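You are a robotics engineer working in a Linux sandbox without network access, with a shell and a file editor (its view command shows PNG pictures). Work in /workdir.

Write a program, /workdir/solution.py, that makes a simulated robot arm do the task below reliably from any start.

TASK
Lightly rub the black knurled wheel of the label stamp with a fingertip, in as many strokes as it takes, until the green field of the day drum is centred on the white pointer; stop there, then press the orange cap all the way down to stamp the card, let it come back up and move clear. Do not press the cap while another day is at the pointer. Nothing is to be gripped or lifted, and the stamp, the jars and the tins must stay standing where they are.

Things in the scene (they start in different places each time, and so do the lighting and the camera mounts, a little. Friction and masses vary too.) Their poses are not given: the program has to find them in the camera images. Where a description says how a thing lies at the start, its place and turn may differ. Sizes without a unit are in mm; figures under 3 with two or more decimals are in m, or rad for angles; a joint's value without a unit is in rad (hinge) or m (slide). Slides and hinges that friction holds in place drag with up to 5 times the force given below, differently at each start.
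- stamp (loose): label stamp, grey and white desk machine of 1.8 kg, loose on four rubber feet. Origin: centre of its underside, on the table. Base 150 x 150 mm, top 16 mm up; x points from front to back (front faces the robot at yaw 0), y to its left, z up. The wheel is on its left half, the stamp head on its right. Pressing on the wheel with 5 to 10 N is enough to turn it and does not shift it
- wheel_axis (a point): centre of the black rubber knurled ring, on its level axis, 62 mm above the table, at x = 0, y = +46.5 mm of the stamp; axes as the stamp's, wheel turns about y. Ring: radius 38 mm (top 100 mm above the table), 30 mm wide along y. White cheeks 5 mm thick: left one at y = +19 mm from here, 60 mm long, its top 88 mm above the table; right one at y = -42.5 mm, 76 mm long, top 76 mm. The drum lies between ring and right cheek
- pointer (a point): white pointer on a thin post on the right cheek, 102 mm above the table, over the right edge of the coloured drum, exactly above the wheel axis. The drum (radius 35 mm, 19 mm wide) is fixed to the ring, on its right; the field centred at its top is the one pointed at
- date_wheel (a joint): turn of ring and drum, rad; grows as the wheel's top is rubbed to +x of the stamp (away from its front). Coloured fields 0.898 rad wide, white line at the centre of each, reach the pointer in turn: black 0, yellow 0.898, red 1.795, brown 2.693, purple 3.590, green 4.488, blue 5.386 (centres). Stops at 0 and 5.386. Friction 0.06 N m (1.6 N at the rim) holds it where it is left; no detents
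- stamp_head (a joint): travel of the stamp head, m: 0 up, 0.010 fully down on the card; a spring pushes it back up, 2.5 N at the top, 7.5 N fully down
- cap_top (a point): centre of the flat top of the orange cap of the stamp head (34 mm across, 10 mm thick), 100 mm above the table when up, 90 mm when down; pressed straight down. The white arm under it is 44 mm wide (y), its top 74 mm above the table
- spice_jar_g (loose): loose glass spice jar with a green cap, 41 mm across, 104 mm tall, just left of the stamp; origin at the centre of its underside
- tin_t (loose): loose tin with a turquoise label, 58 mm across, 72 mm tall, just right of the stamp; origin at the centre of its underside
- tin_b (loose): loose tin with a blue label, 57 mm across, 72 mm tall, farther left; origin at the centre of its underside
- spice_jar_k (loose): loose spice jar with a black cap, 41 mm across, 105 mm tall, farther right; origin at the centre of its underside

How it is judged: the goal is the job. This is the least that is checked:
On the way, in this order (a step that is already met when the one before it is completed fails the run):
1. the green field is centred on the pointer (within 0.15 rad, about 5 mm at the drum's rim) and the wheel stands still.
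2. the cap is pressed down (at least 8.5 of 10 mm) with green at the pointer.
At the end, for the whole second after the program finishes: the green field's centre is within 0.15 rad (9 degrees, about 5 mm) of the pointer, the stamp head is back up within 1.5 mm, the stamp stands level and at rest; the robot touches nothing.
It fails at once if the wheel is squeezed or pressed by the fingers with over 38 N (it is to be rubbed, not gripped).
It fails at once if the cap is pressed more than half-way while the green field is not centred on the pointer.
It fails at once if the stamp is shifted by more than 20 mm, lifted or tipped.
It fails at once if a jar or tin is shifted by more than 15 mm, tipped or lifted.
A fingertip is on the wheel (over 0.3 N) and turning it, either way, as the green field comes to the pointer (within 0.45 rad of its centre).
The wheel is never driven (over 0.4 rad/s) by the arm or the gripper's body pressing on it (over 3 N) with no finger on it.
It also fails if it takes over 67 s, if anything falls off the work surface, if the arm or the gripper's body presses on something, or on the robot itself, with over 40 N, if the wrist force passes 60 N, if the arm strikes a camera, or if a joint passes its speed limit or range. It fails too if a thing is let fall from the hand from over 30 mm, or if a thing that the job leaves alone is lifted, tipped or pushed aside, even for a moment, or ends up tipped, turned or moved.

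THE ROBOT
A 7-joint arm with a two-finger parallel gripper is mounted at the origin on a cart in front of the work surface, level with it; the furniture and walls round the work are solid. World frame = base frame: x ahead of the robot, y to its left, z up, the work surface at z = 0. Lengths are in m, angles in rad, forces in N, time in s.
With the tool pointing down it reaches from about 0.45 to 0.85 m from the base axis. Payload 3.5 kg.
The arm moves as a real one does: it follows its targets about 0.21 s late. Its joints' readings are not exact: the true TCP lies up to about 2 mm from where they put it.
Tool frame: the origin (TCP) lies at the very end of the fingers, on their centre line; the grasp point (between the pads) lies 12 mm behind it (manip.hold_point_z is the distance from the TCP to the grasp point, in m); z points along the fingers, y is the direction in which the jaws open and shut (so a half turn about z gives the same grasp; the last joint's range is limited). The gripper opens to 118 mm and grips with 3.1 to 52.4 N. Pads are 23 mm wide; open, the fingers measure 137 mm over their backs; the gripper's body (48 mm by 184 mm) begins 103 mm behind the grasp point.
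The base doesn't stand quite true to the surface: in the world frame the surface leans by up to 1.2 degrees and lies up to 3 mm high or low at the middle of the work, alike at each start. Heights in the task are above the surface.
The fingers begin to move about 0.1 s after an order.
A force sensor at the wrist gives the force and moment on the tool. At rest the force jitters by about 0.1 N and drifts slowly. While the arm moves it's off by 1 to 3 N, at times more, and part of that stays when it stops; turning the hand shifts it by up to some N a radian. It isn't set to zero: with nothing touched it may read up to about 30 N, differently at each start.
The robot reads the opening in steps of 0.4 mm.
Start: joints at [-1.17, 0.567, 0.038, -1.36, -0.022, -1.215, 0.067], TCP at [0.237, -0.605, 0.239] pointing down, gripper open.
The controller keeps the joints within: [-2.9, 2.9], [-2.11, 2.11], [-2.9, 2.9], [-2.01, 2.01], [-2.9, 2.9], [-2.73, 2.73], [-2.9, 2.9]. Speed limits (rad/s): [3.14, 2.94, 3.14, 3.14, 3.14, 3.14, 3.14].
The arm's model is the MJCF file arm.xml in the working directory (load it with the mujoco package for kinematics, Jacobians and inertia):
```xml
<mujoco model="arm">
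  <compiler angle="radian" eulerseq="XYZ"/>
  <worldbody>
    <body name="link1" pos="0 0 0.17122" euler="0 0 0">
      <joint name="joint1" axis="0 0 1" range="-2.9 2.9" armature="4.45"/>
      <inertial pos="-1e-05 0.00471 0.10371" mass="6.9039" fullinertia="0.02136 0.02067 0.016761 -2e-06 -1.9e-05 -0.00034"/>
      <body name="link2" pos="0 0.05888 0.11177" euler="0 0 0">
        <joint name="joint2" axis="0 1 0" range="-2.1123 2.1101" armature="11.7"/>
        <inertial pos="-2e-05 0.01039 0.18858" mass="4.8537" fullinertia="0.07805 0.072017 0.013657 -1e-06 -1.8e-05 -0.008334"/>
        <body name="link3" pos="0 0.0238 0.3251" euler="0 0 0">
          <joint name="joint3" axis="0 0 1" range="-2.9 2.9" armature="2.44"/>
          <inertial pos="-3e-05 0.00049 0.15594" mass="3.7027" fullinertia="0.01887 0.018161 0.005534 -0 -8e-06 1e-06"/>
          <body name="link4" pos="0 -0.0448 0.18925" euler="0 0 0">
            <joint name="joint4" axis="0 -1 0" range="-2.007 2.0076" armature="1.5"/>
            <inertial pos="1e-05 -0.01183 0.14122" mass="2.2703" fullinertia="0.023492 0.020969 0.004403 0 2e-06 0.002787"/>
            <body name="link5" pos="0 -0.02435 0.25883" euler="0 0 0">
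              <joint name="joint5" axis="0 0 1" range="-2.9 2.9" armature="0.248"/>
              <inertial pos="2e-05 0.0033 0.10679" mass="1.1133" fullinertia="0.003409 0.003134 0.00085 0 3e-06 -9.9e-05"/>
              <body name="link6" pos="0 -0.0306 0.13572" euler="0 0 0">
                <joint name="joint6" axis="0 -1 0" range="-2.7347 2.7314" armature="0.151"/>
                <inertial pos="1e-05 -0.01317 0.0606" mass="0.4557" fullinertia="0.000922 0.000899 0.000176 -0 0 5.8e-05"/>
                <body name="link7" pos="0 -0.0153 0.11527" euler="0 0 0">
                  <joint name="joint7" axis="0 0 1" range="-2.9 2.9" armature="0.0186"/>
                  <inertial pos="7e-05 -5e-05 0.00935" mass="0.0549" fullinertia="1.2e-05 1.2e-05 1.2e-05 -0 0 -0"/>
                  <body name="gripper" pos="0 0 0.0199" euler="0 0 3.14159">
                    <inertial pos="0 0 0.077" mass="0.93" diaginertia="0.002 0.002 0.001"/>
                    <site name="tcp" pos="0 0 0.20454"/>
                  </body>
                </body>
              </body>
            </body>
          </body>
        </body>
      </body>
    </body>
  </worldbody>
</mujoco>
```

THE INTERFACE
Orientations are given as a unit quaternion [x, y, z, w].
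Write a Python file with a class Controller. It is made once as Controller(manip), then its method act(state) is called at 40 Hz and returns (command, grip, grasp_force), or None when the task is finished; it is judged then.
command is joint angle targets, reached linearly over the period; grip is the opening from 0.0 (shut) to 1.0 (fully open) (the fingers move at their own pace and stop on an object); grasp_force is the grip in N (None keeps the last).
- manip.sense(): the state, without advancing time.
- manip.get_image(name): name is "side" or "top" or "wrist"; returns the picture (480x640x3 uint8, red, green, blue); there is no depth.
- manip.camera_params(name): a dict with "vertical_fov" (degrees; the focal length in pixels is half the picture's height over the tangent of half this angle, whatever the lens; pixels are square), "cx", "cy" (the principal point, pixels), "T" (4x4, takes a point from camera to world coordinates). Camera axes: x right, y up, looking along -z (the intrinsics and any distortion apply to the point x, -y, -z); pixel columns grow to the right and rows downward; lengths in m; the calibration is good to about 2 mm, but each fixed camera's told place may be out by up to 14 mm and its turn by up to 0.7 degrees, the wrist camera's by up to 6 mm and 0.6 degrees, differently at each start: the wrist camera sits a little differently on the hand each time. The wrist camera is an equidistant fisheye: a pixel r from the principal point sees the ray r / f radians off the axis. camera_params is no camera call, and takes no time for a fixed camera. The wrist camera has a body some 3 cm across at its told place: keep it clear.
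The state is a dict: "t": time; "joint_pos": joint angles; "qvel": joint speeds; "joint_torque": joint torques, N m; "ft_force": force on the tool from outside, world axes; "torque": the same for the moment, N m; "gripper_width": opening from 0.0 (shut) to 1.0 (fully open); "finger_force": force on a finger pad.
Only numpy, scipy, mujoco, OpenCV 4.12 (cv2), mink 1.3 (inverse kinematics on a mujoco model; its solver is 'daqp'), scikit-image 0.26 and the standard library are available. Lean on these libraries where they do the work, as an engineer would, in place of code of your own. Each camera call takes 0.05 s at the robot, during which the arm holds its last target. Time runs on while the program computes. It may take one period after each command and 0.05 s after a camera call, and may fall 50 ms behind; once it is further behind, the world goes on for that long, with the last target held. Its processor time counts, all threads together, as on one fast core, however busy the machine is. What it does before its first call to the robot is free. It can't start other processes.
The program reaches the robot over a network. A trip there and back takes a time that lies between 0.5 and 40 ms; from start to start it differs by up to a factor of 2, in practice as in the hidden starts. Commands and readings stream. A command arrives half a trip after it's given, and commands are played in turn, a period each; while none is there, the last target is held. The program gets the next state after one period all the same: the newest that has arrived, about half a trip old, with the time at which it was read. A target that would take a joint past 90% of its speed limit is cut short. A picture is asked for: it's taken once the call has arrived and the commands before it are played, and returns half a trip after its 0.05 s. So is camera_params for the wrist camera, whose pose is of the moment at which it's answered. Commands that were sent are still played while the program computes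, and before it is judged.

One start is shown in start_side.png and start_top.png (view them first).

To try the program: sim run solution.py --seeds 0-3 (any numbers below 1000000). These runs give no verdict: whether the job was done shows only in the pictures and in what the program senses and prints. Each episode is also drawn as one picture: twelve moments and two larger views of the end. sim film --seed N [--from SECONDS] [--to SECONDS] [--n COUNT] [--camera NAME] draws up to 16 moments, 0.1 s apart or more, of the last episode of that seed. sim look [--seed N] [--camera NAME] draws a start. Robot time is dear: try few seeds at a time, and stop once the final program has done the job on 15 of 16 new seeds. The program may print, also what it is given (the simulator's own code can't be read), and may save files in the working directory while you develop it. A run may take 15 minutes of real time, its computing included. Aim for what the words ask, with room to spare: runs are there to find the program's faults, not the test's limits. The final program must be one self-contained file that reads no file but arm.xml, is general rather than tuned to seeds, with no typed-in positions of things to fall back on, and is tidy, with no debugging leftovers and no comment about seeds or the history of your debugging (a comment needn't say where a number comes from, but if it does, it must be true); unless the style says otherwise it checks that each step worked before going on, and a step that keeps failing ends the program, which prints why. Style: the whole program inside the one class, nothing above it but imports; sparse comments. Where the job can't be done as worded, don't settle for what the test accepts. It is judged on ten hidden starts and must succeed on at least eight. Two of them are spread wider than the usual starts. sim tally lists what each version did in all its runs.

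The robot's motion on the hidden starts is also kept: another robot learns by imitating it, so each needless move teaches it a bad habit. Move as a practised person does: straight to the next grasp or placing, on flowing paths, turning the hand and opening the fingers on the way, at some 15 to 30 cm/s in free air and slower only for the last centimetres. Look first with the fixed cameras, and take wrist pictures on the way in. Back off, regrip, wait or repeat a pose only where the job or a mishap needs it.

View /workdir/start_side.png

View /workdir/start_top.png

```bash
cd /workdir; ls -la; cat arm.xml | head -5; sim --help; nproc; python -c "import sys;print(sys.version)"
```

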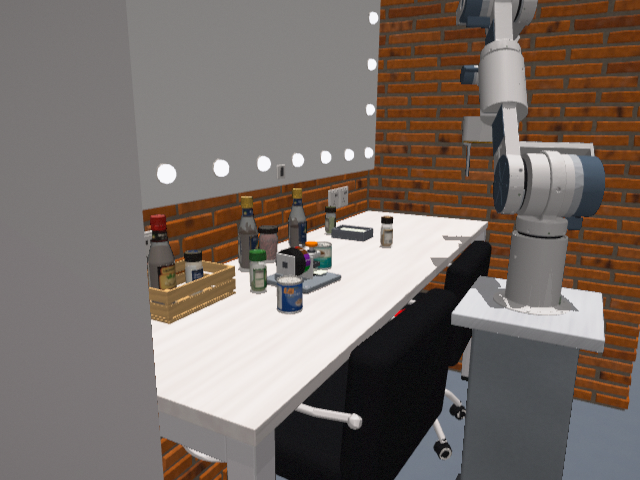

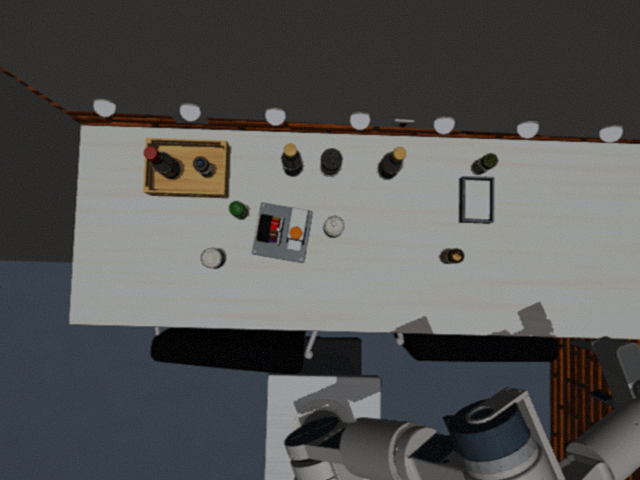

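```text
total 892
drwxr-xr-x  3 agent agent   4096 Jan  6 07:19 .
drwxr-xr-x 23 root  root    4096 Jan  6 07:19 ..
-rw-r--r--  1 agent agent   2404 Jan  1  1970 arm.xml
drwxr-xr-x  2 agent agent   4096 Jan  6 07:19 pics
-rw-r--r--  1 agent agent 408625 Jan  1  1970 start_side.png
-rw-r--r--  1 agent agent 483857 Jan  1  1970 start_top.png
<mujoco model="arm">
  <compiler angle="radian" eulerseq="XYZ"/>
  <worldbody>
    <body name="link1" pos="0 0 0.17122" euler="0 0 0">
      <joint name="joint1" axis="0 0 1" range="-2.9 2.9" armature="4.45"/>
usage: sim [-h] {run,look,film,tally} ...

positional arguments:
  {run,look,film,tally}

options:
  -h, --help            show this help message and exit
4
3.13.15 (main, Aug  5 2026, 12:25:43) [GCC 15.3.0]
```

```bash
cd /workdir; for c in run look film tally; do sim $c --help; done; ls pics; sim look --seed 0 --camera wrist
```

```text
usage: sim run [-h] [--seeds SEEDS] [--film] program

positional arguments:
  program

options:
  -h, --help     show this help message and exit
  --seeds SEEDS
  --film
usage: sim look [-h] [--seed SEED] [--camera CAMERA]

options:
  -h, --help       show this help message and exit
  --seed SEED
  --camera CAMERA
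usage: sim film [-h] [--seed SEED] [--from START] [--to STOP] [--n N]
                [--camera CAMERA]

options:
  -h, --help       show this help message and exit
  --seed SEED
  --from START
  --to STOP
  --n N
  --camera CAMERA
usage: sim tally [-h] [program]

positional arguments:
  program

options:
  -h, --help  show this help message and exit
picture: /workdir/pics/look_1.png
```

```bash
cd /workdir; mkdir -p dev data; cat > dev/grab.py <<'E'
import numpy as np, pickle, time, os
class Controller:
    def __init__(s, manip):
        d={}
        for n in ("top","side","wrist"):
            d[n]=manip.get_image(n); d[n+"_p"]=manip.camera_params(n)
        d["s"]=manip.sense()
        k=len([f for f in os.listdir("/workdir/data") if f.startswith("g")])
        fn="/workdir/data/g%d.pkl"%(time.time()*1000)
        pickle.dump(d,open(fn,"wb"))
        print(fn,{k:v for k,v in d.items() if k.endswith("_p") or k=="s"}, manip.hold_point_z, dir(manip))
    def act(s,st): return None
E
sim run dev/grab.py --seeds 0-5; ls data
```

View /workdir/pics/look_1.png

```text
seed 0: ran (1.58 s)
  peaks (forces smoothed over 0.04 s; joint_speed as a share of its limit): {'wrist_N': 0.02, 'joint_speed': 0.0}
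  printed:
    /workdir/data/g1799220018142.pkl {'top_p': {'vertical_fov': 52.237324580682234, 'cx': 316.06702393643644, 'cy': 240.66388493745634, 'T': array([[-0.0029842 ,  0.99879844, -0.04891595,  0.46267899],
           [-0.99998561, -0.00276255,  0.00459836,  0.06732482],
           [ 0.0044577 ,  0.04892897,  0.99879231,  1.40357099],
           [ 0.        ,  0.        ,  0.        ,  1.        ]])}, 'side_p': {'vertical_fov': 52.0958948737452, 'cx': 323.5447379995478, 'cy': 240.97055127559594, 'T': array([[-0.88592125,  0.10566187, -0.45164046, -0.09750904],
           [-0.46380992, -0.21206167,  0.86018033,  1.18250189],
           [-0.00488736,  0.97152736,  0.23687697,  0.39031982],
           [ 0.        ,  0.        ,  0.        ,  1.        ]])}, 'wrist_p': {'vertical_fov': 59.271155623530575, 'cx': 314.7870883477463, 'cy': 228.40049933106707, 'T': array([[-9.30744782e-01,  3.54183674e-01,  9.09289573e-02,
             2.75647480e-01],
           [-3.65668432e-01, -9.02095227e-01, -2.29152349e-01,
            -6.69908578e-01],
           [ 8.64557667e-04, -2.46532202e-01,  9.69134214e-01,
             4.23298677e-01],
           [ 0.00000000e+00,  0.00000000e+00,  0.00000000e+00,
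             1.00000000e+00]])}, 's': {'t': 0.2667, 'joint_pos': array([-1.17021124,  0.56744309,  0.0385972 , -1.36061144, -0.02201829,
           -1.21529858,  0.06700118]), 'qvel': array([-1.00427838e-03,  9.42297895e-04, -4.05699883e-05, -6.17894016e-04,
           -1.51421064e-03,  3.18546858e-04,  2.35862378e-04]), 'joint_torque': array([ 2.88280100e-01, -3.93197407e+01, -1.55900329e+00,  1.18285519e+01,
           -5.43871479e-01, -1.16767406e-02, -5.81677400e-03]), 'ft_force': array([ 2.57416137,  4.91140782, -8.32461561]), 'torque': array([ 0.16537204, -0.01423434,  0.04931484]), 'finger_force': 0.0, 'gripper_width': 0.9983887381275441}} 0.0115 ['IKError', '__class__', '__delattr__', '__dict__', '__dir__', '__doc__', '__eq__', '__format__', '__ge__', '__getattribute__', '__getstate__', '__gt__', '__hash__', '__init__', '__init_subclass__', '__le__', '__lt__', '__module__', '__ne__', '__new__', '__reduce__', '__reduce_ex__', '__repr__', '__setattr__', '__sizeof__', '__str__', '__subclasshook__', '__weakref__', 'camera_params', 'get_image', 'hold_point_z', 'sense']
seed 1: ran (1.58 s)
  peaks (forces smoothed over 0.04 s; joint_speed as a share of its limit): {'wrist_N': 0.02, 'joint_speed': 0.0}
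  printed:
    /workdir/data/g1799220018392.pkl {'top_p': {'vertical_fov': 52.237324580682234, 'cx': 316.06702393643644, 'cy': 240.66388493745634, 'T': array([[-0.01900797,  0.9995053 , -0.02505695,  0.45249922],
           [-0.99980972, -0.01889191,  0.00486065,  0.05961514],
           [ 0.00438487,  0.02514457,  0.99967421,  1.39282114],
           [ 0.        ,  0.        ,  0.        ,  1.        ]])}, 'side_p': {'vertical_fov': 52.0958948737452, 'cx': 323.5447379995478, 'cy': 240.97055127559594, 'T': array([[-0.89534303,  0.1149094 , -0.43029838, -0.07956556],
           [-0.44537216, -0.22639498,  0.86624994,  1.1867489 ],
           [ 0.00212287,  0.96723376,  0.25387861,  0.41436629],
           [ 0.        ,  0.        ,  0.        ,  1.        ]])}, 'wrist_p': {'vertical_fov': 59.271155623530575, 'cx': 314.7870883477463, 'cy': 228.40049933106707, 'T': array([[-9.30744782e-01,  3.54183674e-01,  9.09289573e-02,
             2.75641055e-01],
           [-3.65668432e-01, -9.02095227e-01, -2.29152349e-01,
            -6.69910358e-01],
           [ 8.64557667e-04, -2.46532202e-01,  9.69134214e-01,
             4.23303197e-01],
           [ 0.00000000e+00,  0.00000000e+00,  0.00000000e+00,
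             1.00000000e+00]])}, 's': {'t': 0.2667, 'joint_pos': array([-1.17020981,  0.56744451,  0.03859742, -1.36061124, -0.02201562,
           -1.2153016 ,  0.06699471]), 'qvel': array([-8.53529975e-04,  2.42830852e-04,  6.51953876e-04, -1.95286618e-04,
           -1.70292922e-03,  8.30016148e-05,  1.46008317e-03]), 'joint_torque': array([ 2.63276580e-01, -3.93489540e+01, -1.56174683e+00,  1.18010819e+01,
           -5.46977713e-01, -9.29009232e-03, -7.40229402e-03]), 'ft_force': array([ 0.71082101, -4.70568941, -2.13050045]), 'torque': array([ 0.01363868, -0.00097868,  0.00974025]), 'finger_force': 0.0, 'gripper_width': 0.9983887381275441}} 0.0115 ['IKError', '__class__', '__delattr__', '__dict__', '__dir__', '__doc__', '__eq__', '__format__', '__ge__', '__getattribute__', '__getstate__', '__gt__', '__hash__', '__init__', '__init_subclass__', '__le__', '__lt__', '__module__', '__ne__', '__new__', '__reduce__', '__reduce_ex__', '__repr__', '__setattr__', '__sizeof__', '__str__', '__subclasshook__', '__weakref__', 'camera_params', 'get_image', 'hold_point_z', 'sense']
seed 2: ran (1.55 s)
  peaks (forces smoothed over 0.04 s; joint_speed as a share of its limit): {'wrist_N': 0.02, 'joint_speed': 0.0}
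  printed:
    /workdir/data/g1799220018263.pkl {'top_p': {'vertical_fov': 52.237324580682234, 'cx': 316.06702393643644, 'cy': 240.66388493745634, 'T': array([[-3.07076863e-02,  9.98247685e-01, -5.05825777e-02,
             4.46000941e-01],
           [-9.99524306e-01, -3.08132003e-02, -1.30730935e-03,
             4.84013401e-02],
           [-2.86362964e-03,  5.05183714e-02,  9.98719026e-01,
             1.43070665e+00],
           [ 0.00000000e+00,  0.00000000e+00,  0.00000000e+00,
             1.00000000e+00]])}, 'side_p': {'vertical_fov': 52.0958948737452, 'cx': 323.5447379995478, 'cy': 240.97055127559594, 'T': array([[-0.88271367,  0.09306119, -0.46060415, -0.07229342],
           [-0.46930509, -0.22435679,  0.85405899,  1.18661194],
           [-0.02385993,  0.97005342,  0.24171689,  0.41082709],
           [ 0.        ,  0.        ,  0.        ,  1.        ]])}, 'wrist_p': {'vertical_fov': 59.271155623530575, 'cx': 314.7870883477463, 'cy': 228.40049933106707, 'T': array([[-9.30744822e-01,  3.54183665e-01,  9.09285877e-02,
             2.75632960e-01],
           [-3.65668334e-01, -9.02095220e-01, -2.29152534e-01,
            -6.69911021e-01],
           [ 8.64159815e-04, -2.46532240e-01,  9.69134205e-01,
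             4.23308424e-01],
           [ 0.00000000e+00,  0.00000000e+00,  0.00000000e+00,
             1.00000000e+00]])}, 's': {'t': 0.2417, 'joint_pos': array([-1.17020917,  0.5674416 ,  0.03859973, -1.36061044, -0.02201655,
           -1.21529871,  0.06699914]), 'qvel': array([-0.00033123,  0.0017908 , -0.00154378, -0.00053081, -0.00040181,
            0.00114252,  0.00144174]), 'joint_torque': array([ 2.80957209e-01, -3.93165807e+01, -1.55375536e+00,  1.18170339e+01,
           -5.31270836e-01, -1.20111549e-02,  6.79510818e-03]), 'ft_force': array([-0.12783585, -1.80128759, -7.12565367]), 'torque': array([ 0.05200632, -0.10233017,  0.02759661]), 'finger_force': 0.0, 'gripper_width': 0.9983887381275441}} 0.0115 ['IKError', '__class__', '__delattr__', '__dict__', '__dir__', '__doc__', '__eq__', '__format__', '__ge__', '__getattribute__', '__getstate__', '__gt__', '__hash__', '__init__', '__init_subclass__', '__le__', '__lt__', '__module__', '__ne__', '__new__', '__reduce__', '__reduce_ex__', '__repr__', '__setattr__', '__sizeof__', '__str__', '__subclasshook__', '__weakref__', 'camera_params', 'get_image', 'hold_point_z', 'sense']
seed 3: ran (1.55 s)
  peaks (forces smoothed over 0.04 s; joint_speed as a share of its limit): {'wrist_N': 0.02, 'joint_speed': 0.0}
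  printed:
    /workdir/data/g1799220018349.pkl {'top_p': {'vertical_fov': 52.237324580682234, 'cx': 316.06702393643644, 'cy': 240.66388493745634, 'T': array([[-0.01218757,  0.99939047, -0.03271319,  0.46028138],
           [-0.99991239, -0.01201193,  0.00556026,  0.04844867],
           [ 0.00516392,  0.03277809,  0.99944931,  1.42385381],
           [ 0.        ,  0.        ,  0.        ,  1.        ]])}, 'side_p': {'vertical_fov': 52.0958948737452, 'cx': 323.5447379995478, 'cy': 240.97055127559594, 'T': array([[-0.87377787,  0.14775462, -0.4633366 , -0.09796633],
           [-0.48496301, -0.19346702,  0.85286657,  1.18772075],
           [ 0.03637462,  0.96991705,  0.24070273,  0.40906367],
           [ 0.        ,  0.        ,  0.        ,  1.        ]])}, 'wrist_p': {'vertical_fov': 59.271155623530575, 'cx': 314.7870883477463, 'cy': 228.40049933106707, 'T': array([[-9.30744822e-01,  3.54183665e-01,  9.09285877e-02,
             2.75642688e-01],
           [-3.65668334e-01, -9.02095220e-01, -2.29152534e-01,
            -6.69907409e-01],
           [ 8.64159815e-04, -2.46532240e-01,  9.69134205e-01,
             4.23301409e-01],
           [ 0.00000000e+00,  0.00000000e+00,  0.00000000e+00,
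             1.00000000e+00]])}, 's': {'t': 0.2417, 'joint_pos': array([-1.17020756,  0.56744273,  0.0385978 , -1.36061003, -0.02201844,
           -1.21529801,  0.06699909]), 'qvel': array([ 0.00203771,  0.00058578,  0.00192569, -0.00036397, -0.00080146,
            0.00130594, -0.0008318 ]), 'joint_torque': array([ 2.97235493e-01, -3.93318913e+01, -1.55665122e+00,  1.18108394e+01,
           -5.58195957e-01,  1.67185206e-02, -1.67392406e-02]), 'ft_force': array([2.22801174, 0.03762667, 0.27158055]), 'torque': array([-0.00598927, -0.03280862,  0.01075616]), 'finger_force': 0.0, 'gripper_width': 0.9983887381275441}} 0.0115 ['IKError', '__class__', '__delattr__', '__dict__', '__dir__', '__doc__', '__eq__', '__format__', '__ge__', '__getattribute__', '__getstate__', '__gt__', '__hash__', '__init__', '__init_subclass__', '__le__', '__lt__', '__module__', '__ne__', '__new__', '__reduce__', '__reduce_ex__', '__repr__', '__setattr__', '__sizeof__', '__str__', '__subclasshook__', '__weakref__', 'camera_params', 'get_image', 'hold_point_z', 'sense']
seed 4: ran (1.58 s)
  peaks (forces smoothed over 0.04 s; joint_speed as a share of its limit): {'wrist_N': 0.02, 'joint_speed': 0.0}
  printed:
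    /workdir/data/g1799220021570.pkl {'top_p': {'vertical_fov': 52.237324580682234, 'cx': 316.06702393643644, 'cy': 240.66388493745634, 'T': array([[-0.03813756,  0.99796096, -0.05118052,  0.45629034],
           [-0.99922978, -0.03761231,  0.01118723,  0.05663545],
           [ 0.0092394 ,  0.05156776,  0.99862676,  1.38591125],
           [ 0.        ,  0.        ,  0.        ,  1.        ]])}, 'side_p': {'vertical_fov': 52.0958948737452, 'cx': 323.5447379995478, 'cy': 240.97055127559594, 'T': array([[-0.87778494,  0.14506945, -0.45656156, -0.09091338],
           [-0.47784911, -0.19756844,  0.85593629,  1.18526785],
           [ 0.03396806,  0.96949552,  0.24274391,  0.41522197],
           [ 0.        ,  0.        ,  0.        ,  1.        ]])}, 'wrist_p': {'vertical_fov': 59.271155623530575, 'cx': 314.7870883477463, 'cy': 228.40049933106707, 'T': array([[-9.30744782e-01,  3.54183674e-01,  9.09289573e-02,
             2.75641347e-01],
           [-3.65668432e-01, -9.02095227e-01, -2.29152349e-01,
            -6.69911888e-01],
           [ 8.64557667e-04, -2.46532202e-01,  9.69134214e-01,
             4.23303436e-01],
           [ 0.00000000e+00,  0.00000000e+00,  0.00000000e+00,
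             1.00000000e+00]])}, 's': {'t': 0.2667, 'joint_pos': array([-1.17020946,  0.56744241,  0.03859718, -1.36061138, -0.02201706,
           -1.21530044,  0.06699987]), 'qvel': array([-0.0008147 , -0.00044589, -0.00017718, -0.00070964,  0.0010874 ,
            0.00088019, -0.00051247]), 'joint_torque': array([ 2.79668113e-01, -3.93413394e+01, -1.55401965e+00,  1.18162874e+01,
           -5.59689899e-01, -6.97178631e-03, -7.85509038e-03]), 'ft_force': array([-5.8252029 , -0.46745755, -1.81159637]), 'torque': array([-0.03406716,  0.15662708,  0.03625312]), 'finger_force': 0.0, 'gripper_width': 0.9983887381275441}} 0.0115 ['IKError', '__class__', '__delattr__', '__dict__', '__dir__', '__doc__', '__eq__', '__format__', '__ge__', '__getattribute__', '__getstate__', '__gt__', '__hash__', '__init__', '__init_subclass__', '__le__', '__lt__', '__module__', '__ne__', '__new__', '__reduce__', '__reduce_ex__', '__repr__', '__setattr__', '__sizeof__', '__str__', '__subclasshook__', '__weakref__', 'camera_params', 'get_image', 'hold_point_z', 'sense']
seed 5: ran (1.57 s)
  peaks (forces smoothed over 0.04 s; joint_speed as a share of its limit): {'wrist_N': 0.02, 'joint_speed': 0.0}
  printed:
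    /workdir/data/g1799220021434.pkl {'top_p': {'vertical_fov': 52.237324580682234, 'cx': 316.06702393643644, 'cy': 240.66388493745634, 'T': array([[-0.0252364 ,  0.99793825, -0.05901158,  0.43340841],
           [-0.99966159, -0.02481922,  0.007792  ,  0.05548754],
           [ 0.00631131,  0.05918825,  0.99822689,  1.41840585],
           [ 0.        ,  0.        ,  0.        ,  1.        ]])}, 'side_p': {'vertical_fov': 52.0958948737452, 'cx': 323.5447379995478, 'cy': 240.97055127559594, 'T': array([[-0.88909786,  0.0986069 , -0.44696944, -0.07306642],
           [-0.45735481, -0.23023705,  0.85896302,  1.17573576],
           [-0.01820924,  0.96812581,  0.2498016 ,  0.40468791],
           [ 0.        ,  0.        ,  0.        ,  1.        ]])}, 'wrist_p': {'vertical_fov': 59.271155623530575, 'cx': 314.7870883477463, 'cy': 228.40049933106707, 'T': array([[-9.30744877e-01,  3.54183443e-01,  9.09288862e-02,
             2.75636817e-01],
           [-3.65668192e-01, -9.02095227e-01, -2.29152732e-01,
            -6.69909308e-01],
           [ 8.64410453e-04, -2.46532533e-01,  9.69134131e-01,
             4.23305428e-01],
           [ 0.00000000e+00,  0.00000000e+00,  0.00000000e+00,
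             1.00000000e+00]])}, 's': {'t': 0.25, 'joint_pos': array([-1.17021072,  0.56744326,  0.03859911, -1.36061254, -0.02201636,
           -1.21530068,  0.06699835]), 'qvel': array([ 1.05012517e-03, -1.03491237e-03,  5.22150337e-05,  1.62045665e-03,
           -1.76117212e-04,  1.35020250e-03, -1.16729249e-03]), 'joint_torque': array([ 2.91426372e-01, -3.93198593e+01, -1.55775493e+00,  1.18211344e+01,
           -5.35223214e-01, -1.00005735e-02,  6.59017201e-03]), 'ft_force': array([ 1.15284077, -5.98053756, -1.21055121]), 'torque': array([-0.40784215, -0.04214424, -0.17564387]), 'finger_force': 0.0, 'gripper_width': 0.9983887381275441}} 0.0115 ['IKError', '__class__', '__delattr__', '__dict__', '__dir__', '__doc__', '__eq__', '__format__', '__ge__', '__getattribute__', '__getstate__', '__gt__', '__hash__', '__init__', '__init_subclass__', '__le__', '__lt__', '__module__', '__ne__', '__new__', '__reduce__', '__reduce_ex__', '__repr__', '__setattr__', '__sizeof__', '__str__', '__subclasshook__', '__weakref__', 'camera_params', 'get_image', 'hold_point_z', 'sense']
6 run
g1799220018142.pkl
g1799220018263.pkl
g1799220018349.pkl
g1799220018392.pkl
g1799220021434.pkl
g1799220021570.pkl
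```

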